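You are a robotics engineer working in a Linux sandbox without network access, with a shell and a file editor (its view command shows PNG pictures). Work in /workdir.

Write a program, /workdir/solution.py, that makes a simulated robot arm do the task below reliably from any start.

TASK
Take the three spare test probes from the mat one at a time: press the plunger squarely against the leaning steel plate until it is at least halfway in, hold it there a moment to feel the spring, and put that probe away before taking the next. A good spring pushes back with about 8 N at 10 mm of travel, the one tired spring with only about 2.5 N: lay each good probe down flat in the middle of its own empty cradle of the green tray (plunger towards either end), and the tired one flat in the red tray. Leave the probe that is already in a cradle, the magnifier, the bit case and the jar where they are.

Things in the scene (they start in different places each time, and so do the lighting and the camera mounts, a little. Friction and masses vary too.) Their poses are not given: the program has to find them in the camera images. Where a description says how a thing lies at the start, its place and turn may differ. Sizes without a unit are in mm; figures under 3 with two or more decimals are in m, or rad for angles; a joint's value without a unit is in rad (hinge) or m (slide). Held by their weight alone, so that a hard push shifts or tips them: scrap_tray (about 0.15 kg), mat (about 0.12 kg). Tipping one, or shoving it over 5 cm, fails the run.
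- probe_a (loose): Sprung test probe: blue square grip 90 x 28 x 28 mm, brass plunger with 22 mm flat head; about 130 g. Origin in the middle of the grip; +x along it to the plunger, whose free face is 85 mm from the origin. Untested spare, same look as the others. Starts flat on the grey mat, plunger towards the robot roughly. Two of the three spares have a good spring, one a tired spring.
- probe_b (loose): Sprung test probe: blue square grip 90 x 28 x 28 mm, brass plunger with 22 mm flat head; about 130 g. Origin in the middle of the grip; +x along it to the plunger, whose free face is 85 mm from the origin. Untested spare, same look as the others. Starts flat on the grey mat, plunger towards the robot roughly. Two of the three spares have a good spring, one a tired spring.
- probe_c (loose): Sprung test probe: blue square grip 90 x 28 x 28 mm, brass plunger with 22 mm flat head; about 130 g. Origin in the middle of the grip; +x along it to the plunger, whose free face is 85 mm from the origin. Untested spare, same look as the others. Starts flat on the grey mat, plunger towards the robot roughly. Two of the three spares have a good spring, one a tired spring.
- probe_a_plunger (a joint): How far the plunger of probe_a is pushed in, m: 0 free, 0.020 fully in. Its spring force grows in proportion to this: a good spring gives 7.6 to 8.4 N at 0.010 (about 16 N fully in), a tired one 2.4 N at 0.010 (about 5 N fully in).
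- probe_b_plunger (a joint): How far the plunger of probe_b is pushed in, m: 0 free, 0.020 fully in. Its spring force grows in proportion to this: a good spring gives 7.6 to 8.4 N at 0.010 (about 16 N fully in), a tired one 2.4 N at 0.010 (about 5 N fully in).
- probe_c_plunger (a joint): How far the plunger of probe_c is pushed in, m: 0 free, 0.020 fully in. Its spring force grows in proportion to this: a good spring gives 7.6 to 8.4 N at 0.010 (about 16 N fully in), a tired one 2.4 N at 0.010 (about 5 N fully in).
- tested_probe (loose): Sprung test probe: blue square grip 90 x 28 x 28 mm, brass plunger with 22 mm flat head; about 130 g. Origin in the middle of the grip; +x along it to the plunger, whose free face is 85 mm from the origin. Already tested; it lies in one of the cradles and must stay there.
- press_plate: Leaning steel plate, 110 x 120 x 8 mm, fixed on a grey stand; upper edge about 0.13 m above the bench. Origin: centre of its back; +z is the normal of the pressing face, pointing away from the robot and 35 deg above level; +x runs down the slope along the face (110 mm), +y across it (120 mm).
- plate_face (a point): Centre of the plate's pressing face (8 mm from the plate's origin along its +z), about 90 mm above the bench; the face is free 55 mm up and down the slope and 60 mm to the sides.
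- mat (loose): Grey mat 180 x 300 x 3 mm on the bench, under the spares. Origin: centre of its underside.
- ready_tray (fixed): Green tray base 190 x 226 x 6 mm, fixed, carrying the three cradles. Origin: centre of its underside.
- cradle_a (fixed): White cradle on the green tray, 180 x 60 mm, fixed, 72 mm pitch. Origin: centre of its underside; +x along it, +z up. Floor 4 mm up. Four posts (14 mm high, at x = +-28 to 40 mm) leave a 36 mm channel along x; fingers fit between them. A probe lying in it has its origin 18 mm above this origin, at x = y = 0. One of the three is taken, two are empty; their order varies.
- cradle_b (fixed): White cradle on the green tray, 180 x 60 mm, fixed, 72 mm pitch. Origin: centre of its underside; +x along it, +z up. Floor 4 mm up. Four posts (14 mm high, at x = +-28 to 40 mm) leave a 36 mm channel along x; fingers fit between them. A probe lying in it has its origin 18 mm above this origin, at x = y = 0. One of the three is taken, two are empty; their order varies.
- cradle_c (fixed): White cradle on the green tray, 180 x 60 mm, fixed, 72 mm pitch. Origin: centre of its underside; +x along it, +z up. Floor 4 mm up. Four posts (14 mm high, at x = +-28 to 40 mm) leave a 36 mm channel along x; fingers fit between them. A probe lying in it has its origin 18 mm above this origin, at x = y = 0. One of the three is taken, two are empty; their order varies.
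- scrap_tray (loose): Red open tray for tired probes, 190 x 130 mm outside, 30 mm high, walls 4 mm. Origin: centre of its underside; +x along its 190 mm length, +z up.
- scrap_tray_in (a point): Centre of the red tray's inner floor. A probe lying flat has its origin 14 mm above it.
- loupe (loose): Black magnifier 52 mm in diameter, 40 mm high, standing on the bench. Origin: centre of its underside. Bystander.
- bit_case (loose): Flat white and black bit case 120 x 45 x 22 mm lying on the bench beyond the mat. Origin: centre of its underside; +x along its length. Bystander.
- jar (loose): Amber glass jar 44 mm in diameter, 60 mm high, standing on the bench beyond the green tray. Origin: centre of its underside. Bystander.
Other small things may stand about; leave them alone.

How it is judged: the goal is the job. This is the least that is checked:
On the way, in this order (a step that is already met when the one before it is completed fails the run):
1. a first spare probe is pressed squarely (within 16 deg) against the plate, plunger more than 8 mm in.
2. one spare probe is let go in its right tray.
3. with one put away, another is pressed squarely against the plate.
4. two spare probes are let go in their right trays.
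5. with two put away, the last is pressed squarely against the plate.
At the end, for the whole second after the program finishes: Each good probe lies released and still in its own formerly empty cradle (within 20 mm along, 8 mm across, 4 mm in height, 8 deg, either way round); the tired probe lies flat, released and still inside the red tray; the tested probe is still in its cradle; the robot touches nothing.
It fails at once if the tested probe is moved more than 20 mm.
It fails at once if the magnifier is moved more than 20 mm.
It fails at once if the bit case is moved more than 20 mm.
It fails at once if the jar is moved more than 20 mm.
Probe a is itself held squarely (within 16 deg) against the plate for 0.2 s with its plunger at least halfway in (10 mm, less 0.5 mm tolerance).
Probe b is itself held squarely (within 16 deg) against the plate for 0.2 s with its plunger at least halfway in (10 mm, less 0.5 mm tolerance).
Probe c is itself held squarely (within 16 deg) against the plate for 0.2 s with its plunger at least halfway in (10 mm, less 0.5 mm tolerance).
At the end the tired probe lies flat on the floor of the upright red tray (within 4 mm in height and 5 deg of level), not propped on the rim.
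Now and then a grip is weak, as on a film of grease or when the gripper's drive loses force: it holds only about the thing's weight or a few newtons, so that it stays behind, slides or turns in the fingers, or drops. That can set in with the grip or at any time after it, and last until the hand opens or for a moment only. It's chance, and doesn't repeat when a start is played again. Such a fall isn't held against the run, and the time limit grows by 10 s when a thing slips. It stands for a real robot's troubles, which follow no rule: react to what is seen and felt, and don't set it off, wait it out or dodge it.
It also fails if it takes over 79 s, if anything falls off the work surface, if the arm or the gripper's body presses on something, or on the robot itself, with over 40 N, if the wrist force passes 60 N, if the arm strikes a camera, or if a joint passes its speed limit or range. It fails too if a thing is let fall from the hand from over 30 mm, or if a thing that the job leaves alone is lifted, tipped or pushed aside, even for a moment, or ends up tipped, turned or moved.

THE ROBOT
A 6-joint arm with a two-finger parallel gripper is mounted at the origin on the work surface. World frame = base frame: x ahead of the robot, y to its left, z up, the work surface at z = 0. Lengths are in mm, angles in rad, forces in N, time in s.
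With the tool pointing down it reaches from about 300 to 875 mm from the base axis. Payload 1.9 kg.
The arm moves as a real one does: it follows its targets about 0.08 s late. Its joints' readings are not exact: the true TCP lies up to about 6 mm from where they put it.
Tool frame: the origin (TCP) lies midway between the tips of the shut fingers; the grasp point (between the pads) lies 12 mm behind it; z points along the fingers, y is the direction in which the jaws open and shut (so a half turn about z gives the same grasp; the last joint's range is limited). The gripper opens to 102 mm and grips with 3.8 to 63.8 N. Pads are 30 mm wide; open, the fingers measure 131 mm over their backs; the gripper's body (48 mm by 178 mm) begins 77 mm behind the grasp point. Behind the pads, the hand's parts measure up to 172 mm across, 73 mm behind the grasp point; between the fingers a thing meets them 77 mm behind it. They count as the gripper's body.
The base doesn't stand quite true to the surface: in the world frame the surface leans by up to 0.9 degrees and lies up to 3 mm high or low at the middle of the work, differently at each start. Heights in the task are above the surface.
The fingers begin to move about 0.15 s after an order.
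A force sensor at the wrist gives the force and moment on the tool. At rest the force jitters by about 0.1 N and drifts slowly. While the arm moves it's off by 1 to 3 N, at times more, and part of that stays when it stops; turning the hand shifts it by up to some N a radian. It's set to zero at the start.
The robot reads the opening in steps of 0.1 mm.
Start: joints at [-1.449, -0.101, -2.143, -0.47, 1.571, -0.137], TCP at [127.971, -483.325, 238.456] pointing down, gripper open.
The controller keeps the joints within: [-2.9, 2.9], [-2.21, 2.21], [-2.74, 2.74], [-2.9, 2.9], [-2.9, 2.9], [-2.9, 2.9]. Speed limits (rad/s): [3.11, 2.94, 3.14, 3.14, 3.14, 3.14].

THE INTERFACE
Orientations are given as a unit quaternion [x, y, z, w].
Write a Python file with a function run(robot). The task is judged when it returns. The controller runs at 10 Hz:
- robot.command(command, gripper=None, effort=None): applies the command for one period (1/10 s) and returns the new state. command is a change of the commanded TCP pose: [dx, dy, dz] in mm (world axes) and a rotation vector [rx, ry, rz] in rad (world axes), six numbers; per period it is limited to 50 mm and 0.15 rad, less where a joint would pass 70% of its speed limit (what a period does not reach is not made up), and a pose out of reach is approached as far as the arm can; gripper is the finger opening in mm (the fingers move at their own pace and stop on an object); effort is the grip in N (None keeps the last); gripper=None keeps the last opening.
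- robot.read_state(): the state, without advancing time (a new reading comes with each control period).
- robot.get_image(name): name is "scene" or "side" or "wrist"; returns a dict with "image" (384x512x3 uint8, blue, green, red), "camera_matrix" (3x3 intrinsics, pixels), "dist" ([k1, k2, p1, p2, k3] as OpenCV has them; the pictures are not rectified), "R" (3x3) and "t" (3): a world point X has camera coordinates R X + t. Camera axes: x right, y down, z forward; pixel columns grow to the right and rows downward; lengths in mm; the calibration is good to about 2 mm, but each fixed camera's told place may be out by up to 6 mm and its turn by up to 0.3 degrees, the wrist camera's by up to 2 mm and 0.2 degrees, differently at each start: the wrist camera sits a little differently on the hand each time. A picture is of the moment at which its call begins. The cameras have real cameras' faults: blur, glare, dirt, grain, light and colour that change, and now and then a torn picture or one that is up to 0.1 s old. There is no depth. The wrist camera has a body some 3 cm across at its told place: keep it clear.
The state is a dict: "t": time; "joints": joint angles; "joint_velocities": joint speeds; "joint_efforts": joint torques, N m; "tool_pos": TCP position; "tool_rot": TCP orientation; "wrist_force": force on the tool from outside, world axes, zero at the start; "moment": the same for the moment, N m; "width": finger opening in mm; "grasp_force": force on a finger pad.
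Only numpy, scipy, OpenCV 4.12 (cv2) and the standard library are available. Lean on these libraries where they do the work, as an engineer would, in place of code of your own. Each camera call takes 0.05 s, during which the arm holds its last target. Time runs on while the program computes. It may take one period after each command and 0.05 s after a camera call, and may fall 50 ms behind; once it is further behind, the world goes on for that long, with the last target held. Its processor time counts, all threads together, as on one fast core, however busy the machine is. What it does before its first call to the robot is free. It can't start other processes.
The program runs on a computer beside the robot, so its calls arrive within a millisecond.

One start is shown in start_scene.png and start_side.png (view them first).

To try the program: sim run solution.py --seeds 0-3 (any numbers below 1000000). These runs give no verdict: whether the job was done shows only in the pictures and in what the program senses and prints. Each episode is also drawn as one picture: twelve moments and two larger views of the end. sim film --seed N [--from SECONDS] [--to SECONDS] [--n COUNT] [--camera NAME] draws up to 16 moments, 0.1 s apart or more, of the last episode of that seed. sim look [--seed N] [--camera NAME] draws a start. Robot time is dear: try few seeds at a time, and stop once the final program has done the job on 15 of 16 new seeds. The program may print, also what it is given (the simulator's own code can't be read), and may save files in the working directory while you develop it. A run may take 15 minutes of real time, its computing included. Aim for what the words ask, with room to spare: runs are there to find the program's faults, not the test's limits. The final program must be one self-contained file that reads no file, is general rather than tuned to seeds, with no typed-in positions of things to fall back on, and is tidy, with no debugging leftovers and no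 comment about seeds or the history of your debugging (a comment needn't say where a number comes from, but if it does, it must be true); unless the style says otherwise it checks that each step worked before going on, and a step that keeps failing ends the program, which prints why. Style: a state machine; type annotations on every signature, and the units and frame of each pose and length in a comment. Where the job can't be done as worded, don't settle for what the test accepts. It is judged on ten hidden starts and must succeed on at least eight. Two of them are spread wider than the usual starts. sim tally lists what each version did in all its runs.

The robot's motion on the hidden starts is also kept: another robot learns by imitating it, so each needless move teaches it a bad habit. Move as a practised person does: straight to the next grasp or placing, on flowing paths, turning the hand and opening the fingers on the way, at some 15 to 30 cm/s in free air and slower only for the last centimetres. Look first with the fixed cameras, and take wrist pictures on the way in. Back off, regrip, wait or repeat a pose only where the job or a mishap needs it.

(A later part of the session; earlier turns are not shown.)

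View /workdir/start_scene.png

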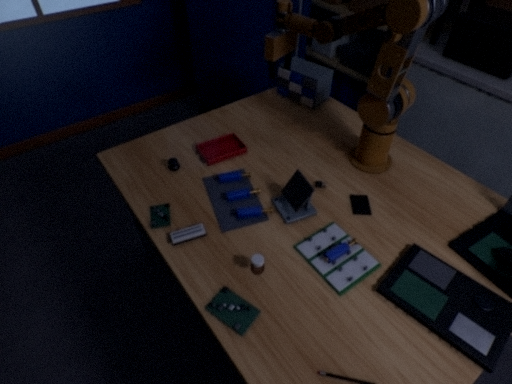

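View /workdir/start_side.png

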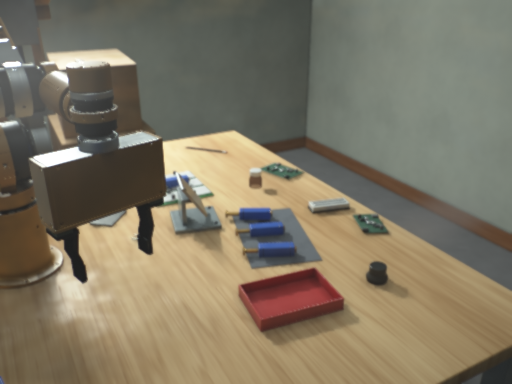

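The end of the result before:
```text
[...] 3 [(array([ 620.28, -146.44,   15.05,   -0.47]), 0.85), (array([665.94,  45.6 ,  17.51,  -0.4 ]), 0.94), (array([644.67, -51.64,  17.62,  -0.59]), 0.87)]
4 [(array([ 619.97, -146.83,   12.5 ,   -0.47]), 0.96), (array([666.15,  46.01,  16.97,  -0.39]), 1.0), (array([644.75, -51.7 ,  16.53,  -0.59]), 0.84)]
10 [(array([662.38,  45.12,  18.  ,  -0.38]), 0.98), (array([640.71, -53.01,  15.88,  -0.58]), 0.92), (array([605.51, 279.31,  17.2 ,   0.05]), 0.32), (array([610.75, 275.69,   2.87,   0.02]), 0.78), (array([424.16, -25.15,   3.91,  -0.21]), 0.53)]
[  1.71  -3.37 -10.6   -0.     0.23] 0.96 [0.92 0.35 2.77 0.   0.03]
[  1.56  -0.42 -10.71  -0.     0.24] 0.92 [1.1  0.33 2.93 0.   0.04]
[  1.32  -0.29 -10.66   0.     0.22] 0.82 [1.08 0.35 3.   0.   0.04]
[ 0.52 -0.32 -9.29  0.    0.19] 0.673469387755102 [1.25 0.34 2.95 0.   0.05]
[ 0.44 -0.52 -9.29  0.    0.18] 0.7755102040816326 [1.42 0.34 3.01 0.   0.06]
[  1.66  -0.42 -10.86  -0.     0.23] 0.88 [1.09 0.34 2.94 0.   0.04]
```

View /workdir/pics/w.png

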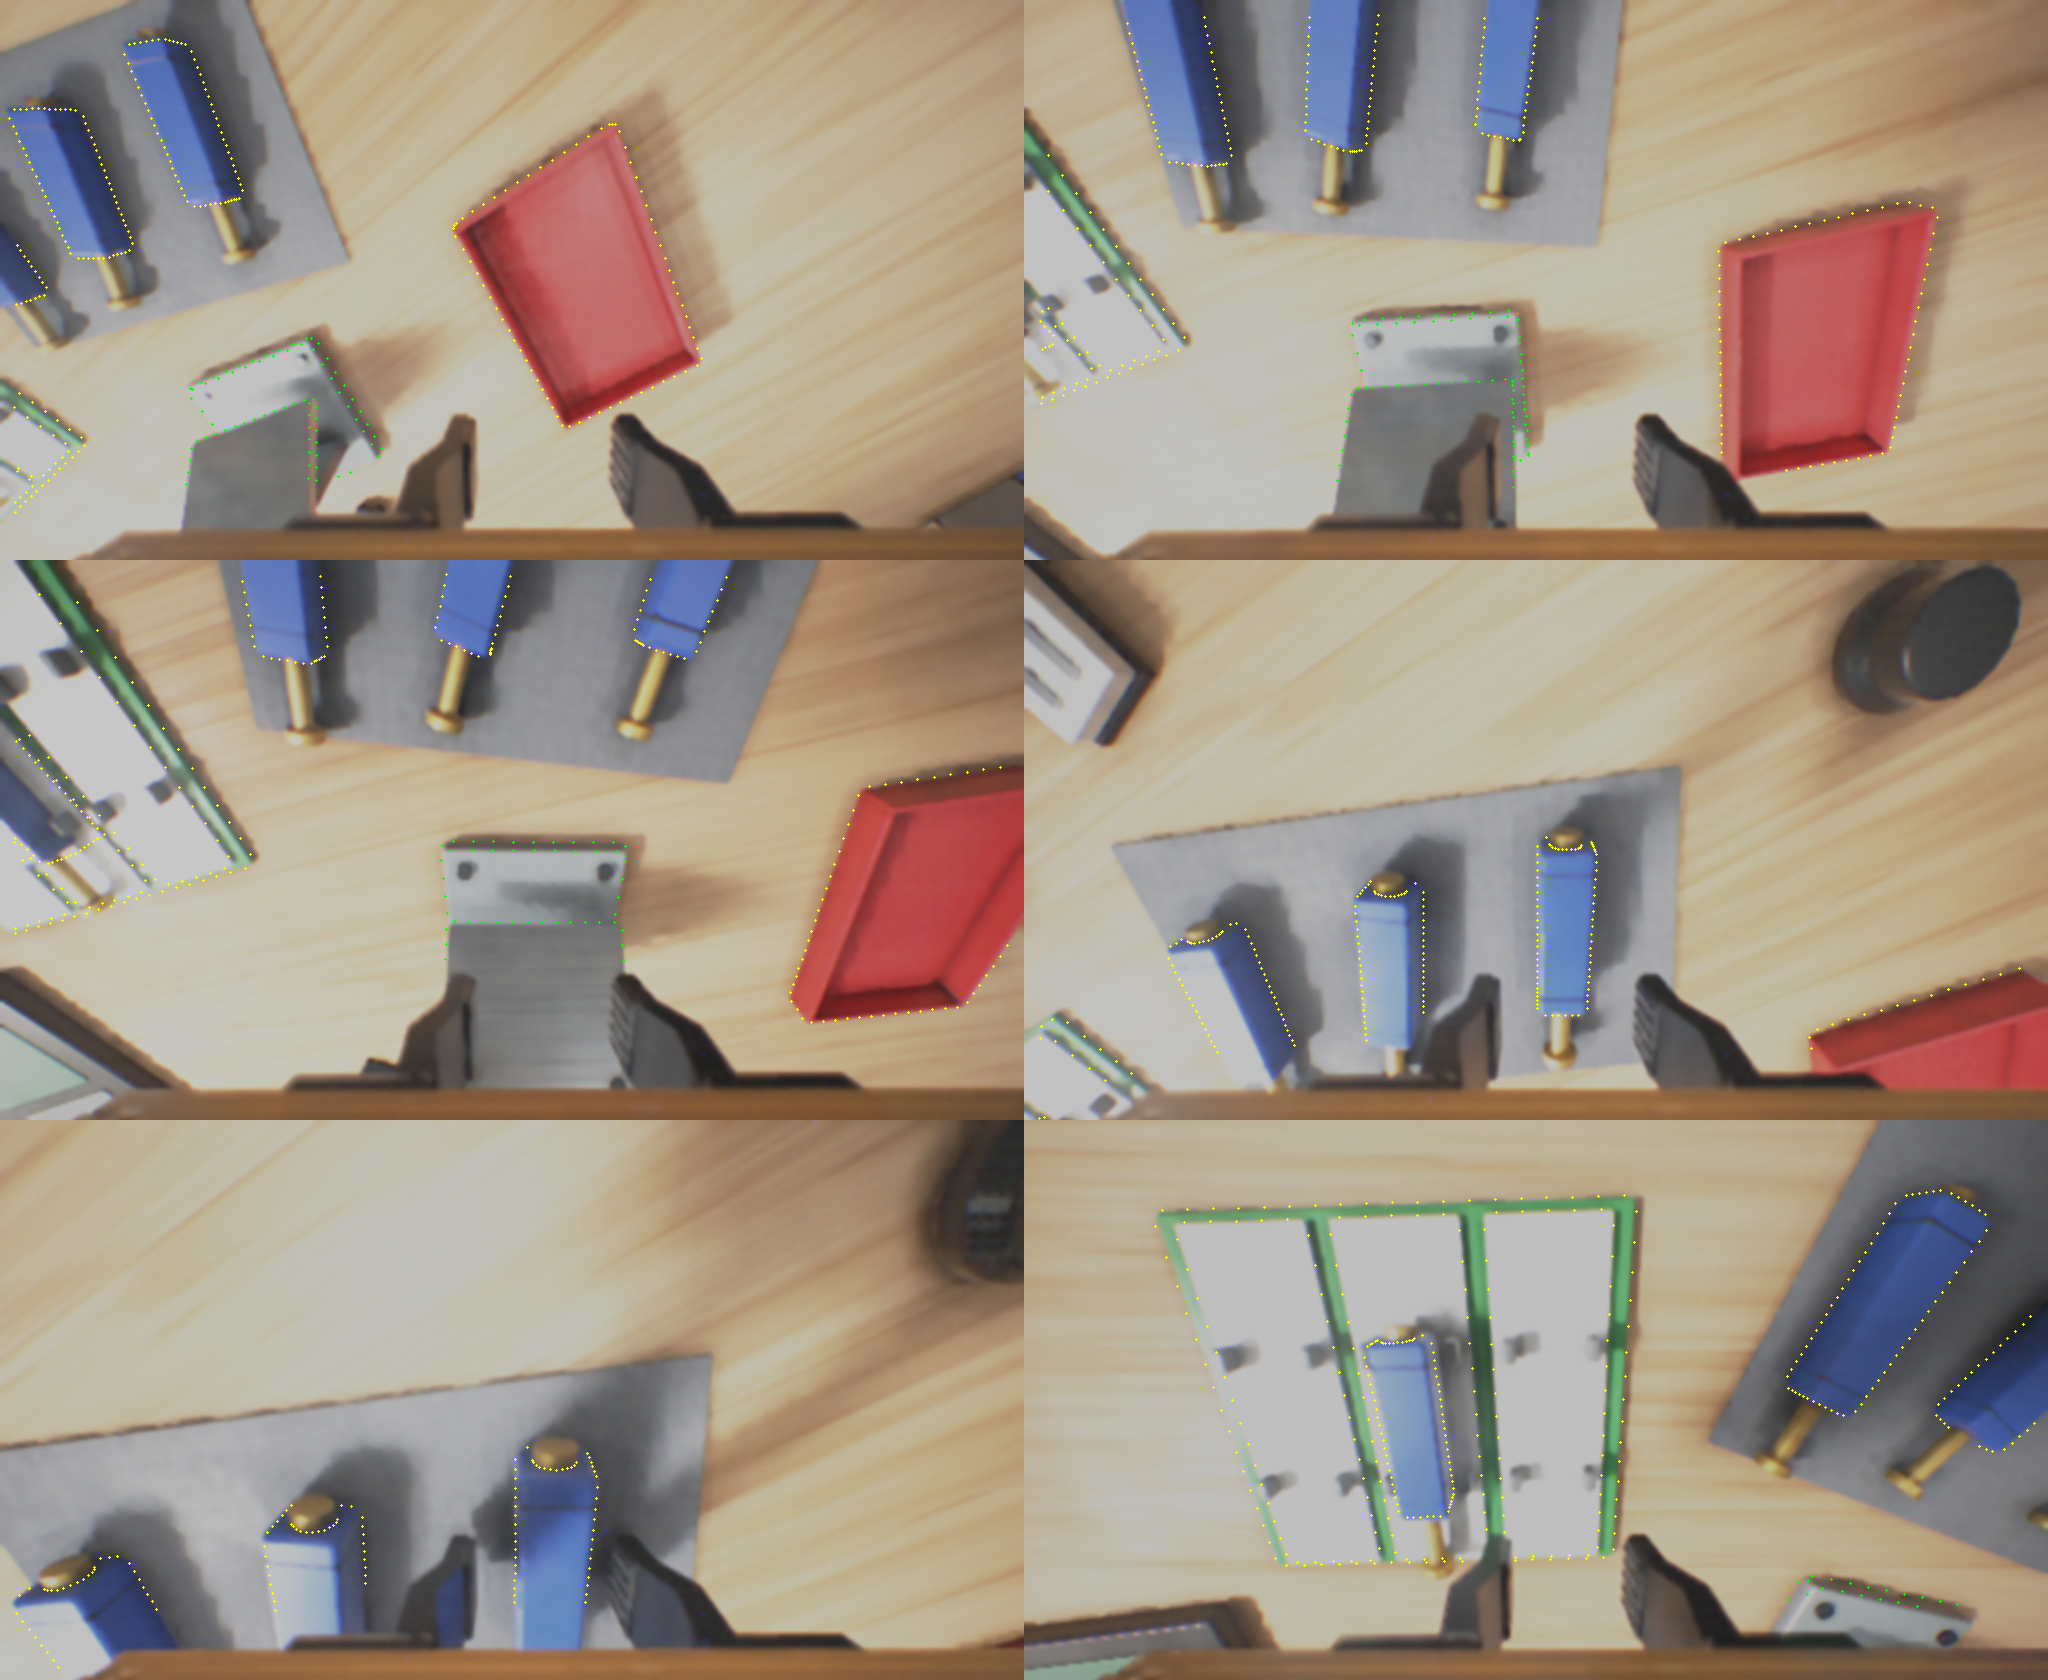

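```bash
cd /workdir; python3 - <<'E'
import re
s=open('dev/part1.py').read()
def rep(a,b):
    global s
    assert s.count(a)==1,(a,s.count(a)); s=s.replace(a,b)
rep("BX,BH,BL,BW=0,12,130,130\n","\n"); rep("box((BX, 0, BH / 2), (BL, BW, BH))","box((0, 0, 6), (130, 130, 12))")
s=re.sub(r"\n +if DEBUG:.*","",s); rep("\nDEBUG=True\n","")
s=s.replace("(pose, c), =","(pose, _), =")
rep("from dataclasses import dataclass, field","from collections import deque\nfrom dataclasses import dataclass")
rep("from scipy.ndimage import minimum_filter1d\n","from scipy.interpolate import BSpline\n")
rep("Any, Callable, Sequence","Any, Callable, Iterator, Sequence")
rep("""    doubt: float                                        # mm, how far off the camera may be
    screens: list[Box] = field(default_factory=list)    # what stands in the way
""","""    doubt: float        # mm, how far off the camera may be
    clear: Array        # per pixel: 1, or 0 where the scene is hidden
""")
a=s.index("    def shows(self");b=s.index("def make_view")
s=s[:a]+'''    def shows(self, points: Array) -> Array:
        return self.sample(self.clear, self.project(points)[None])[0] > 0

    def screened(self, boxes: Sequence[Box]) -> View:
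        """The same view less what the boxes cover."""
        clear = self.clear.copy()
        for part in boxes:
            corners = np.clip(self.project(part.corners()), -5000, 5000).astype(np.int32)
            cv2.fillConvexPoly(clear, cv2.convexHull(corners), 0)
        return View(self.image, self.matrix, self.rot, self.shift, self.doubt, clear)


'''+s[b:]
rep("""    return View(image, matrix, np.array(shot["R"], float), np.array(shot["t"], float), doubt)""",
"""    clear = np.zeros(image.shape[:2], np.uint8)
    clear[6:-6, 6:-6] = 1
    return View(image, matrix, np.array(shot["R"], float), np.array(shot["t"], float), doubt, clear)""")
rep('''    def distance(self''','''    def corners(self) -> Array:
        return to_world(self.pose, np.array(list(itertools.product((-1, 1), repeat=3))) * self.half)

    def distance(self''')
rep("    keep = view.shows(world[0]) if screened else slice(None)","    keep = view.shows(world[0]) if screened and len(index) else slice(None)")
rep("""    return (image @ colour.astype(np.float32)) / (image @ np.ones(3, np.float32) + 0.25)""",
"""    strength = (image @ colour.astype(np.float32)) / (image @ np.ones(3, np.float32) + 0.25)
    return strength * view.sample(view.clear, pixels)""")
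rep("0 outside the picture.\"\"\"\n    pixels = view.project(np.d","0 where unseen.\"\"\"\n    pixels = view.project(np.d")
rep("""def spread(xy""","""def spread(xy""")
a=s.index("def settle(");b=s.index("def find_ready_tray")
s=s[:a]+'''def settle(views: Sequence[View], shape: Shape, pose: Pose) -> Thing | None:
    """Fit a roughly placed shape to the views in turn; None if none of them bears it out."""
    thing = Thing(shape, pose, spread(10, 3, 0.1))
    if not any([track(view, thing) for view in views]):
        return None
    thing.spread = thing.spread + spread(5, 3, 0.03)    # the arm's readings are off as well
    return thing


def find_probes(views: Sequence[View], count: int, known: Sequence[Pose]) -> list[Thing]:
    """Up to count probes other than the known ones, plungers taken to be on the robot's side."""
    height = MAT_TOP + HALF_GRIP
    blue = sum(np.maximum(colour_map(view, BLUE, height + 4), -0.02) for view in views)
    matches = match_pattern(blue, [(0, 126, 76, -1), (0, 90, 34, 1)],
                            np.radians(np.arange(-90, 90, 15)), count + len(known))
    poses = [moved(pose, height * UP) for pose, contrast in matches if contrast > 0.04]
    for other in known:
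        gaps = [np.linalg.norm(pose[:2] - other[:2]) for pose in poses]
        if gaps and min(gaps) < 30:
            poses.pop(int(np.argmin(gaps)))
    probes = [settle(views, PROBE, pose) for pose in poses[:count]]
    return [probe for probe in probes if probe is not None]


def plunger_is_reversed(view: View, probe: Pose) -> bool:
    """Whether the brass shaft shows beyond the end that the pose takes for the tail."""
    def shaft_contrast(end: float) -> float:
        points = np.array([[[end * x, y, 0] for x in range(58, 78, 2)] for y in (-11, -2, 2, 11)])
        left, a, b, right = view.sample(view.image, view.project(to_world(probe, points)))
        shaft = (a + b) / 2
        return min(np.linalg.norm(shaft - flank, axis=-1).mean() for flank in (left, right))
    return shaft_contrast(1) > shaft_contrast(-1)


def taken_cradle(views: Sequence[View], tray: Pose) -> int:
    """Index of the cradle that looks bluest."""
    spots = np.array([[[x, y, 30] for x in range(-30, 31, 6)] for y in CRADLE_Y])
    colours = [view.sample(view.image, view.project(to_world(tray, spots))) for view in views]
    return int(np.argmax(sum((colour @ BLUE / (colour.sum(-1) + 0.25)).mean(1) for colour in colours)))


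'''+s[b:]
rep("""    tray, share = settle(views, READY, pose)
    return tray if share > 0.55 else None""","    return settle(views, READY, pose)")
rep("""    tray, share = settle(views, SCRAP, pose)
    return tray if share > 0.55 else None""","    return settle(views, SCRAP, pose)")
rep("""    plate, share = settle(views, PLATE, poses[int(np.argmax(scores))])
    return plate if share > 0.55 else None""","    return settle(views, PLATE, poses[int(np.argmax(scores))])")
s=s.rstrip()+'''


# ---------------------------------------------------------------------------------- motion

PERIOD = 0.1            # s, one command
CRUISE = 290.0          # mm/s
ACCELERATION = 650.0    # mm/s^2
TURN_LENGTH = 250.0     # mm of path that a radian of turning counts as
YAW_RANGE = 2.7         # rad, hand yaw either way from the arm's own heading
STRAIGHT = 32.0         # mm, straight run into and out of a grasp or a tray
ARCH = 88.0             # mm, lift that takes the fingertips over everything but the plate


def hand_pose(tcp: Array, tool: Array) -> Pose:
    """Hand pose from the TCP (mm, world) and the tool's rotation matrix."""
    return make_pose(tcp - TCP_BELOW_GRASP * tool[:, 2],
                     np.arctan2(tool[1, 0], tool[0, 0]), np.arcsin(tool[2, 0]))


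def hand_for(probe: Pose, grip: Pose) -> Pose:
    """Hand pose that brings a probe, held at grip (hand frame), to the given pose."""
    hand = make_pose(probe[:3], *(probe[3:] - grip[3:]))
    return moved(hand, -axes(hand) @ grip[:3])


def within_yaw_range(pose: Pose) -> Pose:
    """The pose with its yaw unwound and limited to what the last joint can do."""
    heading = np.arctan2(pose[1], pose[0]) - 0.12
    return make_pose(pose[:3], heading + np.clip(wrap(pose[3] - heading), -YAW_RANGE, YAW_RANGE), pose[4])


def line(start: Pose, end: Pose) -> Array:
    return np.linspace(start, end, 12)


def arch(start: Pose, leave: Array, goal: Pose, enter: Array, rise: float, straight: float) -> Array:
    """Path that leaves start along one vector (mm), swings over and reaches goal down another.

    The last `straight` mm run along `enter`; rise (mm) lifts the top of the swing.
    """
    out, back = moved(start, leave + rise * UP), moved(goal, enter + rise * UP)
    first = moved(start, leave * min(0.5, STRAIGHT / (np.linalg.norm(leave) + 1e-6)))
    last = moved(goal, enter * straight / np.linalg.norm(enter))
    swing = BSpline([0, 0, 0, 0.5, 1, 1, 1], np.array([first, out, back, last]), 2)
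    return np.vstack([line(start, first), swing(np.linspace(0, 1, 60)), line(last, goal)])


def timed(path: Array, end_speed: float, top_speed: float = CRUISE) -> Iterator[tuple[Pose, float]]:
    """The path's poses one period apart, each with the length (mm) still to go."""
    metric = np.array([1, 1, 1, TURN_LENGTH, TURN_LENGTH])
    run = np.append(0, np.cumsum(np.linalg.norm(np.diff(path, axis=0) * metric, axis=1)))
    along = np.linspace(0, max(run[-1], 0.1), max(int(run[-1] / 2), 3) + 1)
    points = np.column_stack([np.interp(along, run, column) for column in path.T])
    bend = np.linalg.norm(np.gradient(np.gradient(points[:, :3], along, axis=0), along, axis=0), axis=1)
    limit = np.minimum(top_speed ** 2, np.maximum(1.5 * ACCELERATION / (bend + 1e-9), 80.0 ** 2))
    limit = np.minimum(limit, end_speed ** 2 + ACCELERATION * (along[-1] - along))
    limit[0] = 15.0 ** 2
    speed = np.sqrt((limit + 2 * ACCELERATION * np.abs(along[:, None] - along)).min(1))
    clock = np.append(0, np.cumsum(2 * np.diff(along) / (speed[1:] + speed[:-1])))
    for moment in np.linspace(0, clock[-1], int(np.ceil(clock[-1] / PERIOD)) + 1)[1:]:
        pose = np.array([np.interp(moment, clock, column) for column in points.T])
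        yield pose, float(along[-1] - np.interp(moment, clock, along))


def clearance(poses: Array, parts: Sequence[Box], obstacles: Sequence[Box]) -> float:
    """Least gap (mm) between the parts (hand frame), carried through the poses, and the obstacles."""
    lattice = np.array(list(itertools.product((-1, 0, 1), (-1, -0.5, 0, 0.5, 1), (-1, 0, 1))))
    points = to_world(poses, np.vstack([to_world(part.pose, lattice * part.half) for part in parts]))
    return min(float(obstacle.distance(points).min()) for obstacle in obstacles)


class Arm:
    """The robot, commanded in hand poses."""

    def __init__(self, robot: Any) -> None:
        self.robot = robot
        self.state = robot.read_state()
        self.target = self.pose
        self.opening = self.width                   # mm, as ordered
        self.effort = GRIP_FORCE                    # N, as ordered
        self.forces = deque([self.force], maxlen=6)     # N, world, the latest readings
        wrist = make_view([robot.get_image("wrist")], 0.0)
        self.mount_rot = wrist.rot @ axes(self.pose)    # hand frame to wrist camera
        self.mount_shift = wrist.rot @ self.pose[:3] + wrist.shift

    @property
    def pose(self) -> Pose:
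        return hand_pose(np.array(self.state["tool_pos"]),
                         Rotation.from_quat(self.state["tool_rot"]).as_matrix())

    @property
    def force(self) -> Array:
        return np.array(self.state["wrist_force"])

    @property
    def width(self) -> float:
        return float(self.state["width"])

    @property
    def jolt(self) -> Array:
        """Recent change of the wrist force (N, world), which is free of the sensor's slow errors."""
        return self.force - np.median(list(self.forces)[:3], axis=0)

    def step(self, pose: Pose) -> None:
        """Command a hand pose for one period."""
        new, old = axes(pose), axes(self.target)
        shift = pose[:3] - self.target[:3] - TCP_BELOW_GRASP * (new - old)[:, 2]
        turn = Rotation.from_matrix(new @ old.T).as_rotvec()
        self.state = self.robot.command([*shift, *turn], gripper=self.opening, effort=self.effort)
        self.target = pose
        self.forces.append(self.force)

    def yield_to_contact(self) -> None:
        """Stop pushing: make the present position the target."""
        self.step(make_pose(self.pose[:3], *self.target[3:]))

    def brake(self, last_step: Array) -> None:
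        """Come to rest from a motion of last_step per period."""
        for share in (0.55, 0.2):
            self.step(self.target + share * last_step)

    def set_fingers(self, opening: float) -> None:
        """Order an opening (mm) and stand until the fingers have reached it or gripped."""
        self.opening = opening
        for tick in range(12):
            before = self.width
            self.step(self.target)
            gripped = opening < before and tick >= 2 and abs(self.width - before) < 0.3
            if gripped or abs(self.width - opening) < 3:
                return

    def wrist_views(self, shot: dict[str, Any], carried: Sequence[Box]) -> tuple[View, View]:
        """A wrist picture as seen in the world frame and in the hand frame."""
        world = make_view([shot], 1.5)
        hand = View(world.image, world.matrix, self.mount_rot, self.mount_shift, 0.0, world.clear)
        parts = hand_boxes(self.width)
        world.clear = hand.screened([*parts, *carried]).clear
        return world, hand.screened(parts[:1])

    def fixed_views(self) -> list[View]:
        parts = [part.placed(self.pose) for part in hand_boxes(self.width)]
        shots = [[self.robot.get_image(name) for _ in range(count)]
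                 for name, count in (("scene", 3), ("side", 1))]
        return [make_view(burst, 5.0).screened(parts) for burst in shots]


# ---------------------------------------------------------------------------------- the spring

GOOD_RATE, TIRED_RATE = 0.8, 0.24   # N/mm
PRESS_DEPTH = 15.0                  # mm of plunger travel to aim for
STANDOFF = 16.0                     # mm between plunger and plate where the slow push begins


def fit_spring(travel: Sequence[float], push: Sequence[float]) -> tuple[float, float, float]:
    """Explain forces (N) over travel (mm past the expected touch) by one of the two springs.

    Returns its rate (N/mm), the travel at which the plunger touched, and the present force.
    """
    touch = np.arange(-STANDOFF, 30, 0.25)
    squeeze = np.maximum(np.array(travel) - touch[:, None], 0)
    fits = []
    for rate in (GOOD_RATE, TIRED_RATE):
        offset = np.array(push) - rate * squeeze
        cost = offset.var(1) * len(push) / 0.3 ** 2 + (touch / 5.0) ** 2
        best = cost.argmin()
        fits.append((cost[best], rate, touch[best], push[-1] - offset[best].mean()))
    return min(fits)[1:]


# ---------------------------------------------------------------------------------- the job

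GRIP_FORCE = 45.0               # N
EASED_GRIP = 5.0                # N, lets a probe swivel flat in the fingers
GRASP_OPENING = 50.0            # mm
RELEASE_OPENING = 44.0          # mm
GRASP_ABOVE_AXIS = 7.0          # mm, keeps the fingertips off the mat
GRASP_TILT = np.radians(-15.0)  # rad; sharing the plate's slope keeps the wrist from the base
HOVER = 125.0                   # mm, height of the grasp point for a close look
MAX_MISHAPS = 5                 # per probe


class State(Enum):
    SURVEY = auto()     # find everything with the fixed cameras
    CHOOSE = auto()     # take on the nearest spare
    PICK = auto()       # go to it and grip it
    PRESS = auto()      # carry it to the plate and feel the spring
    PUT_AWAY = auto()   # lay it in its tray
    SET_DOWN = auto()   # it shifted before the test: lay it on the mat for a new grip
    SEARCH = auto()     # it is not where it should be: look for it
    WITHDRAW = auto()
    DONE = auto()


class Mishap(Exception):
    """A step went wrong; the job goes on in the given state."""

    def __init__(self, reason: str, resume: State) -> None:
        super().__init__(reason)
        self.resume = resume


class Failure(Exception):
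    """The job cannot go on."""


@dataclass(eq=False)
class Spare:
    thing: Thing
    home: Pose                  # where it lay on the mat
    good: bool | None = None    # None until tested
    cradle: int | None = None
    put_away: bool = False
    mishaps: int = 0


class Job:
    def __init__(self, robot: Any) -> None:
        self.arm = Arm(robot)
        self.plate: Thing
        self.ready: Thing
        self.scrap: Thing
        self.spare: Spare
        self.spares: list[Spare] = []
        self.taken = 0                          # index of the tested probe's cradle
        self.grip: Pose | None = None           # the held probe, hand frame
        self.grip_seen: Pose | None = None      # the same as the wrist camera first saw it
        self.doubts = 0                         # pictures in a row that did not show it there
        self.slipped = False
        self.leave = np.zeros(3)                # mm, world: the way out of the present pose
        self.last_eye: dict[int, Array] = {}    # mm, world: where each thing was last seen from
        self.sightings = 0                      # of the present goal, during the last move

    def run(self) -> None:
        steps = {State.SURVEY: self.survey, State.CHOOSE: self.choose, State.PICK: self.pick,
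                 State.PRESS: self.press, State.PUT_AWAY: self.put_away,
                 State.SET_DOWN: self.set_down, State.SEARCH: self.search,
                 State.WITHDRAW: self.withdraw}
        state = State.SURVEY
        while state is not State.DONE:
            try:
                state = steps[state]()
            except Mishap as mishap:
                print(f"{self.arm.state['t']:.1f} s, {state.name}: {mishap}")
                self.spare.mishaps += 1
                if self.spare.mishaps > MAX_MISHAPS:
                    raise Failure(f"{state.name} keeps failing: {mishap}") from mishap
                state = mishap.resume

    # ------------------------------------------------------------------ where things are

    def cradle_pose(self, index: int) -> Pose:
        """Pose of a probe lying in a cradle."""
        return compose(self.ready.pose, make_pose((0, CRADLE_Y[index], CRADLE_FLOOR + HALF_GRIP)))

    def destination(self) -> Pose:
        """Where the present spare belongs; in the red tray it is centred plunger and all."""
        if self.spare.good:
            return self.cradle_pose(self.spare.cradle)
        return compose(self.scrap.pose, make_pose((18, 0, SCRAP_FLOOR + HALF_GRIP)))

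    def at_destination(self, probe: Pose) -> bool:
        """Whether a probe at this pose lies as the present spare should."""
        if self.spare.good is None:
            return False
        goal = self.destination()
        x, y, z = np.abs(to_local(goal, probe[:3]))
        flat = z < 8 and abs(probe[4]) < 0.1
        if self.spare.good:
            return flat and x < 12 and y < 6 and abs(wrap(probe[3] - goal[3], np.pi)) < 0.11
        ends = to_local(self.scrap.pose, to_world(probe, np.array([[-TIP, 0, 0], [48, 0, 0]])))
        return flat and bool((np.abs(ends[:, :2]) < (92, 55)).all())

    def other_probes(self) -> list[Pose]:
        return [self.cradle_pose(self.taken)] + [s.thing.pose for s in self.spares if s is not self.spare]

    def obstacles(self) -> list[Box]:
        """Everything known that the fingers could meet when they reach for the present spare."""
        walls = [box((0, side * 63, 15), (190, 4, 30)) for side in (-1, 1)]
        walls += [box((side * 93, 0, 15), (4, 130, 30)) for side in (-1, 1)]
        return (self.plate.solids() + [wall.placed(self.scrap.pose) for wall in walls]
                + [solid.placed(pose) for pose in self.other_probes() for solid in PROBE_SOLIDS])

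    def carried(self) -> list[Box]:
        return [] if self.grip is None else [solid.placed(self.grip) for solid in PROBE_SOLIDS]

    # ------------------------------------------------------------------ watching

    def study(self, shot: dict[str, Any], things: Sequence[Thing]) -> None:
        """Use a wrist picture to check the grip and refine things, the first being the goal."""
        world, hand = self.arm.wrist_views(shot, self.carried())
        if self.grip is not None and not self.slipped:
            self.check_grip(hand)
        for thing in things:
            # The arm's reading errors change along the way, so older sightings count for less.
            drift = np.linalg.norm(world.eye - self.last_eye.get(id(thing), world.eye)) / 100
            fresh = Thing(thing.shape, thing.pose, thing.spread + drift * spread(1.5, 0.7, 0.005, 0.0))
            if track(world, fresh):
                thing.pose, thing.spread = fresh.pose, fresh.spread
                self.last_eye[id(thing)] = world.eye
                self.sightings += thing is things[0]

    def check_grip(self, hand: View) -> None:
        """Count a doubt if the held probe's tail is not where it was first seen."""
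        expected = self.grip if self.grip_seen is None else self.grip_seen
        seen, share = fit_edges(hand, Thing(PROBE, expected, spread(4, 4, 0.003, 0.12)))
        tails = np.array([to_world(pose, np.array([[45.0, 0, 8]]))[0] for pose in (expected, seen.pose)])
        across = np.linalg.norm(np.diff(hand.project(tails), axis=0))   # pixels
        nearer = abs(np.diff(np.linalg.norm(tails - hand.eye, axis=1))[0])   # mm
        if self.grip_seen is None and share > 0.5 and across < 12:
            self.grip_seen = seen.pose
            self.grip[1] = seen.pose[1]     # cancels the camera's sideways error when placing
            self.doubts = 0
        elif share > 0.4 and across < 3.5 and nearer < 7:
            self.doubts = 0
        else:
            self.doubts += 1
        self.slipped = self.doubts >= 2

    def look(self, things: Sequence[Thing] = ()) -> None:
        """Study a wrist picture now, and a second one if the grip looks doubtful."""
        self.study(self.arm.robot.get_image("wrist"), things)
        if self.grip is not None and self.doubts == 1:
            self.study(self.arm.robot.get_image("wrist"), things)

    def grip_trouble(self) -> Mishap | None:
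        """What has gone wrong with the held probe, if anything that calls for a change of plan."""
        if self.grip is None:
            return None
        if self.arm.width < 20:
            self.spare.thing.pose = compose(self.arm.pose, self.grip)
            self.grip = None
            return Mishap("the probe left the fingers", State.SEARCH)
        return None

    # ------------------------------------------------------------------ moving

    def follow(self, path: Array, end_speed: float, goal: Callable[[], Pose] | None = None,
               things: Sequence[Thing] = (), top_speed: float = CRUISE) -> bool:
        """Run along a path, taking wrist pictures and bending it to where goal() has moved.

        Returns False if the hand ran into something.
        """
        arm, shot, bend, since_shot = self.arm, None, np.zeros(5), 1
        slipped_before = self.slipped
        self.sightings = 0
        for pose, to_go in timed(path, end_speed, top_speed):
            if goal is not None:
                wanted = (goal() - path[-1]) * min(1.0, 120 / max(to_go, 1.0))
                bend += 0.5 * (wanted - bend)
            last_step = pose + bend - arm.target
            arm.step(pose + bend)
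            if shot is not None:
                self.study(shot, things)
                shot = None
            trouble = self.grip_trouble()
            if trouble is None and self.slipped and not slipped_before:
                trouble = Mishap("the probe shifted in the fingers", self.after_slip())
            if trouble is not None:
                arm.opening = arm.opening if self.grip is not None else GRASP_OPENING
                arm.brake(last_step)
                self.leave = np.zeros(3)
                raise trouble
            if to_go < 90 and arm.jolt @ last_step[:3] < -7 * np.linalg.norm(last_step[:3]):
                arm.yield_to_contact()
                return False
            since_shot += 1
            due = since_shot >= (4 if to_go > 160 else 3) or self.doubts == 1
            if due and to_go > 40 and (things or self.grip is not None):
                shot, since_shot = arm.robot.get_image("wrist"), 0
        return True

    def travel(self, goal: Callable[[], Pose], enter: Array, end_speed: float,
               things: Sequence[Thing], straight: float = STRAIGHT) -> bool:
        """Swing over to goal(), clear of the plate, arriving against the vector enter (mm, world)."""
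        start, end = self.arm.target, goal()
        leave = self.leave if self.leave.any() else max(ARCH + 20 - start[2], 0.0) * UP
        parts = hand_boxes(max(self.arm.width, self.arm.opening)) + self.carried()
        plate = self.plate.solids()[:1]
        margin = min(22.0, clearance(np.array([start, end]), parts, plate) - 3)
        options = []
        for rise in (0.0, 25.0, 50.0, 80.0, 120.0):
            path = arch(start, leave, end, enter, rise, straight)
            options.append((clearance(path[12:-12:3], parts, plate), path))
            if options[-1][0] >= margin:
                break
        self.leave = np.zeros(3)
        return self.follow(max(options, key=lambda option: option[0])[1], end_speed, goal, things)

    def lower(self, floor: float, speed: float, limit: float) -> bool:
        """Go down (mm/s) until the bench pushes back with limit N; False if floor (mm) comes first."""
        arm = self.arm
        free = np.median([force[2] for force in list(arm.forces)[-3:]])
        while arm.target[2] > floor:
            arm.step(moved(arm.target, -speed * PERIOD * UP))
            if (trouble := self.grip_trouble()) is not None:
                raise trouble
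            if arm.force[2] - free > limit:
                return True
        return False

    def lay(self, spot: Callable[[], Pose], things: Sequence[Thing]) -> None:
        """Lay the held probe at spot() and open the fingers."""
        arm = self.arm

        def above(height: float) -> Callable[[], Pose]:
            return lambda: moved(hand_for(spot(), self.grip), height * UP)

        if self.slipped:
            # It may hang askew: feel for its lowest point, then let it swivel flat.
            if np.linalg.norm((above(0)() - arm.target)[:2]) > 6:
                self.travel(above(60), 55 * UP, 40, things, straight=10)
            if self.lower(above(-6)()[2], 40, 2.5):
                arm.effort = EASED_GRIP
                arm.yield_to_contact()
                self.lower(above(-2)()[2], 25, 9)
        else:
            arrived = self.travel(above(7), (ARCH - 7) * UP, 18, things)
            if arrived:
                self.lower(above(-9)()[2], 14, 2.0)
            if arm.pose[2] > above(9)()[2]:
                self.follow(line(arm.target, moved(arm.target, 60 * UP)), 15)
                self.look(things)
                raise Mishap("the probe met something on its way down", self.after_slip())
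        self.spare.thing = Thing(PROBE, spot(), spread(4, 2, 0.04))
        arm.opening, arm.effort, self.grip = RELEASE_OPENING, GRIP_FORCE, None
        arm.yield_to_contact()
        arm.set_fingers(RELEASE_OPENING)
        self.leave = ARCH * UP

    def after_slip(self) -> State:
        return State.SET_DOWN if self.spare.good is None else State.PUT_AWAY

    # ------------------------------------------------------------------ states

    def survey(self) -> State:
        for _ in range(3):
            views = self.arm.fixed_views()
            ready, scrap = find_ready_tray(views), find_scrap_tray(views)
            if ready is None or scrap is None:
                missing = "the green tray" if ready is None else "the red tray"
                continue
            self.ready, self.scrap, self.taken = ready, scrap, taken_cradle(views, ready.pose)
            probes = find_probes(views, 3, [self.cradle_pose(self.taken)])
            plate = find_plate(views, [ready, scrap, *probes])
            if plate is None or len(probes) < 3:
                missing = "the plate" if plate is None else "three spare probes"
                continue
            self.plate = plate
            self.spares = [Spare(probe, probe.pose) for probe in probes]
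            return State.CHOOSE
        raise Failure(f"the fixed cameras do not show {missing}")

    def choose(self) -> State:
        waiting = [spare for spare in self.spares if not spare.put_away]
        if not waiting:
            return State.WITHDRAW
        self.spare = min(waiting, key=lambda s: np.linalg.norm(s.thing.pose[:2] - self.arm.target[:2]))
        return State.PICK

    def pick(self) -> State:
        arm, probe = self.arm, self.spare.thing

        def grasp(shift: float, tilt: float) -> Pose:
            point = to_world(probe.pose, np.array([[shift, 0, GRASP_ABOVE_AXIS]]))[0]
            return within_yaw_range(make_pose(point, probe.pose[3], tilt))

        # The usual grasp, unless a neighbour is in the way of the hand.
        obstacles, options = self.obstacles(), []
        for shift, tilt, opening in itertools.product((0, 14, -14, 26, -26), (GRASP_TILT, 0.0),
                                                      (GRASP_OPENING, 40.0)):
            descent = np.array([moved(grasp(shift, tilt), z * UP) for z in (0, 15, 40)])
            options.append((clearance(descent, hand_boxes(opening), obstacles), shift, tilt, opening))
            if options[-1][0] > 3:
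                break
        _, shift, tilt, arm.opening = max(options)
        waiting = [s.thing for s in self.spares if not s.put_away and s is not self.spare]
        arrived = self.travel(lambda: grasp(shift, tilt), ARCH * UP, 25, [probe, self.plate, *waiting])
        if not self.sightings and not self.spare.mishaps:
            raise Mishap("the wrist camera did not find the probe", State.SEARCH)
        if not arrived:
            if arm.pose[2] > grasp(shift, tilt)[2] + 8:
                raise Mishap("the fingers met something above the probe", State.SEARCH)
            arm.step(moved(arm.target, 2 * UP))
        arm.set_fingers(0.0)
        if not 25 < arm.width < 42:
            arm.set_fingers(GRASP_OPENING)
            raise Mishap(f"the fingers closed to {arm.width:.0f} mm", State.SEARCH)
        if not self.spare.mishaps:
            self.spare.home = probe.pose
        x, _, z = to_local(arm.pose, probe.pose[:3])
        self.grip = make_pose((x, 0, z), 0.0, probe.pose[4] - arm.pose[4])
        self.grip_seen, self.doubts, self.slipped = None, 0, False
        self.look()
        self.leave = ARCH * UP
        if self.slipped:
            raise Mishap("the probe does not sit as expected", self.after_slip())
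        return State.PRESS if self.spare.good is None else State.PUT_AWAY

    def press(self) -> State:
        arm = self.arm

        def facing(gap: float) -> Pose:
            face = compose(self.plate.pose, make_pose(FACE_HEIGHT * UP, 0.0, PLATE_TILT))
            return hand_for(moved(face, axes(face)[:, 0] * (TIP + gap)), self.grip)

        normal = axes(make_pose((0, 0, 0), self.plate.pose[3], PLATE_TILT))[:, 0]
        arrived = self.travel(lambda: facing(STANDOFF), 30 * normal, 25, [self.plate], straight=8)
        self.leave = 70 * normal
        if not arrived:
            raise Mishap("the probe met something short of the plate", State.SET_DOWN)

        touch_pose, travel, push = facing(0.0), [], []
        advance, held = 2.5, 0
        while held < 5:
            arm.step(moved(arm.target, -advance * normal))
            travel.append(float((touch_pose - arm.pose)[:3] @ normal))
            push.append(float(arm.force @ normal))
            rate, touch, force = fit_spring(travel, push)
            depth = travel[-1] - touch
            missing = PRESS_DEPTH - depth - 0.8 * advance
            advance = float(np.clip(0.7 * missing, 0, 2.5)) if missing > 1.0 and force < 17 else 0.0
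            held = 0 if advance else held + 1
            if held == 4 or (force > 1.5 and len(travel) % 4 == 0):
                self.look()
            if (trouble := self.grip_trouble()) is not None:
                raise trouble
            if self.slipped:
                raise Mishap("the probe slid in the fingers", State.SET_DOWN)
            if travel[-1] > 30:
                raise Mishap("the plunger found no resistance", State.SET_DOWN)
        if depth < 12 or abs(force / (rate * depth) - 1) > 0.35:
            raise Mishap(f"{force:.1f} N at {depth:.1f} mm fits neither spring", State.SET_DOWN)

        self.plate.pose = moved(self.plate.pose, -touch * normal)
        self.spare.good = rate == GOOD_RATE
        print(f"{arm.state['t']:.1f} s: {force:.1f} N at {depth:.1f} mm,",
              "a good spring" if self.spare.good else "a tired spring")
        if self.spare.good:
            free = set(range(3)) - {self.taken} - {spare.cradle for spare in self.spares}
            if not free:
                raise Failure("a third good spring, and no cradle left for it")
            self.spare.cradle = max(free, key=lambda i: np.linalg.norm(self.cradle_pose(i)[:2] - arm.target[:2]))
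        return State.PUT_AWAY

    def put_away(self) -> State:
        self.lay(self.destination, [self.ready if self.spare.good else self.scrap])
        if self.slipped:
            return State.SEARCH
        world, _ = self.arm.wrist_views(self.arm.robot.get_image("wrist"), [])
        if not (track(world, self.spare.thing) and self.at_destination(self.spare.thing.pose)):
            raise Mishap("the probe is not seen where it was laid", State.SEARCH)
        self.spare.put_away = True
        return State.CHOOSE

    def set_down(self) -> State:
        self.lay(lambda: self.spare.home, [])
        return State.SEARCH

    def search(self) -> State:
        arm, spare = self.arm, self.spare
        arm.opening = GRASP_OPENING
        if arm.target[2] < HOVER - 5:
            self.follow(line(arm.target, moved(arm.target, (HOVER - arm.target[2]) * UP)), 15)
            self.leave = np.zeros(3)
        world, _ = arm.wrist_views(arm.robot.get_image("wrist"), [])
        found = find_probes([world, *arm.fixed_views()], 1, self.other_probes())
        if not found:
            raise Mishap("no camera shows the probe", State.SEARCH)
        probe = spare.thing = found[0]
        probe.pose[3] = arm.target[3] + wrap(probe.pose[3] - arm.target[3], np.pi)
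        probe.spread = spread(7, 6, 0.08, 0.08)
        over = within_yaw_range(make_pose((*probe.pose[:2], HOVER + 20), probe.pose[3], GRASP_TILT))
        if np.linalg.norm(over[:2] - arm.target[:2]) > 30 or abs(over[3] - arm.target[3]) > 0.3:
            self.travel(lambda: over, UP, 15, [probe], straight=0)
        world, _ = arm.wrist_views(arm.robot.get_image("wrist"), [])
        if plunger_is_reversed(world, probe.pose):
            probe.pose[3:] = probe.pose[3] + np.pi, -probe.pose[4]
        if not track(world, probe):
            raise Mishap("the wrist camera does not show the probe", State.SEARCH)
        spare.put_away = self.at_destination(probe.pose)
        return State.CHOOSE if spare.put_away else State.PICK

    def withdraw(self) -> State:
        start = self.arm.target
        if start[2] < ARCH:
            self.follow(line(start, moved(start, ARCH * UP)), 15)
        print(f"{self.arm.state['t']:.1f} s: all three probes are tested and put away")
        return State.DONE


def run(robot: Any) -> None:
    try:
        Job(robot).run()
    except Failure as failure:
        print(f"Stopped: {failure}")
'''
open('solution.py','w').write(s)
E
cat > dev/wrap.py <<'E'

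# ---- development recorder
import pickle as _pk, glob as _gl, time as _tm
class _Rec:
    def __init__(s,r): s.r=r; s.log=[]; s.t=0
    def read_state(s): x=s.r.read_state(); s.log.append(('s',x)); return x
    def get_image(s,n): x=s.r.get_image(n); s.log.append(('i',n,x,s.t)); return x
    def command(s,c,gripper=None,effort=None):
        gripper,effort=_inject(s,gripper,effort)
        x=s.r.command(c,gripper=gripper,effort=effort); s.t=x['t']; s.log.append(('c',x,c,gripper,effort)); return x
def _inject(s,g,e): return g,e
_run=run
def run(robot):
    r=_Rec(robot)
    try: _run(r)
    finally:
        k=len(_gl.glob('/workdir/data/r*.pkl')); _pk.dump(r.log,open(f'/workdir/data/r{k}.pkl','wb')); print('log',k)
E
cat > dev/go.sh <<'E'
cd /workdir; cat solution.py dev/wrap.py $2 > dev/rec.py; sim run dev/rec.py --seeds $1
E
cat > dev/ts.py <<'E'
import sys,pickle,time; sys.path.insert(0,'.')
import solution as S, numpy as np
np.set_printoptions(precision=1,suppress=True,linewidth=170)
mp=S.match_pattern
def m2(*a):
    if a[3]>1: print('  ',[round(c,2) for p,c in mp(*a[:3],7)])
    return mp(*a)
S.match_pattern=m2
class R:
    def __init__(s,d): s.d=d;s.i=0
    def read_state(s): return s.d['state']
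    def get_image(s,n): s.i+=1;return s.d[n][s.i%3]
for k in range(12):
    j=S.Job(R(pickle.load(open(f'data/g{k}.pkl','rb'))));j.survey();print(k,j.taken,j.plate.pose[:3],[s.home[:2] for s in j.spares])
E
OMP_NUM_THREADS=1 python3 dev/ts.py && time bash dev/go.sh 0
```

```text
   [0.34, 0.33, 0.32, 0.22, 0.07, 0.07, 0.06]
0 1 [419.1 -26.5   0.5] [array([ 616.9, -150.8]), array([640.7, -54.2]), array([657.8,  39.6])]
   [0.57, 0.54, 0.46, 0.46, 0.1, 0.06, 0.05]
1 0 [422.5  63.7  -1.1] [array([ 660.6, -139.6]), array([644.1, -30. ]), array([675. ,  50.2])]
   [0.42, 0.35, 0.33, 0.21, 0.07, 0.04, 0.04]
2 2 [410.9  37.4  -0.4] [array([ 646.5, -129.8]), array([606.7,  89.9]), array([610. , -13.3])]
   [0.57, 0.52, 0.47, 0.4, 0.06, 0.05, 0.04]
3 2 [426.7 -44.6   0.5] [array([622.3, -20.3]), array([ 653.2, -101.1]), array([ 656.7, -226.6])]
   [0.49, 0.39, 0.36, 0.3, 0.06, 0.04, 0.04]
4 1 [438.3  44.2   0.8] [array([ 693.6, -127.3]), array([665.6, -44.7]), array([708.1,  41.3])]
   [0.36, 0.28, 0.28, 0.18, 0.06, 0.04, 0.04]
5 2 [407.2  -8.    0.5] [array([ 571.4, -175.9]), array([622.7,  11.8]), array([588.1, -72. ])]
   [0.62, 0.61, 0.6, 0.58, 0.11, 0.1, 0.07]
6 0 [432.2 -27.4   0.6] [array([ 636.1, -204.8]), array([633.4, -38.4]), array([ 596.6, -134.7])]
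   [0.33, 0.33, 0.28, 0.27, 0.06, 0.04, 0.03]
7 2 [390.3 135.1  -1.7] [array([ 587.2, -142.4]), array([610.3, -46.2]), array([635.2,  59.6])]
   [0.37, 0.36, 0.35, 0.23, 0.08, 0.05, 0.03]
8 2 [425.4  77.7   1.4] [array([717.2,  -7.6]), array([ 616.6, -226.6]), array([ 634.3, -108.7])]
   [0.31, 0.31, 0.28, 0.1, 0.02, 0.02, 0.02]
9 1 [451.   55.8  -0.8] [array([613.8,  34. ]), array([639.4, -71.3]), array([604.9, 131.8])]
   [0.51, 0.43, 0.42, 0.32, 0.07, 0.04, 0.04]
10 0 [421.3 -85.3   0.3] [array([ 589.8, -256.4]), array([ 617.1, -137.4]), array([585.7, -40.8])]
   [0.55, 0.55, 0.54, 0.52, 0.09, 0.06, 0.05]
11 2 [459.7  38.2  -0.2] [array([ 640.3, -142.7]), array([669.1, -29.2]), array([689.9,  67.2])]
seed 0: ran (33.47 s, 0.12 s of it while the program computed)
  peaks (forces smoothed over 0.04 s; joint_speed as a share of its limit): {'wrist_N': 15.29, 'joint_speed': 0.42}
  printed:
    8.1 s: 11.2 N at 14.2 mm, a good spring
    18.8 s: 11.5 N at 14.2 mm, a good spring
    28.7 s: 3.5 N at 14.4 mm, a tired spring
    32.2 s: all three probes are tested and put away
    log 0
seed 0 drawn, picture: /workdir/pics/film_16_0.png
1 run

real	1m56.327s
user	0m0.059s
sys	0m0.017s
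```

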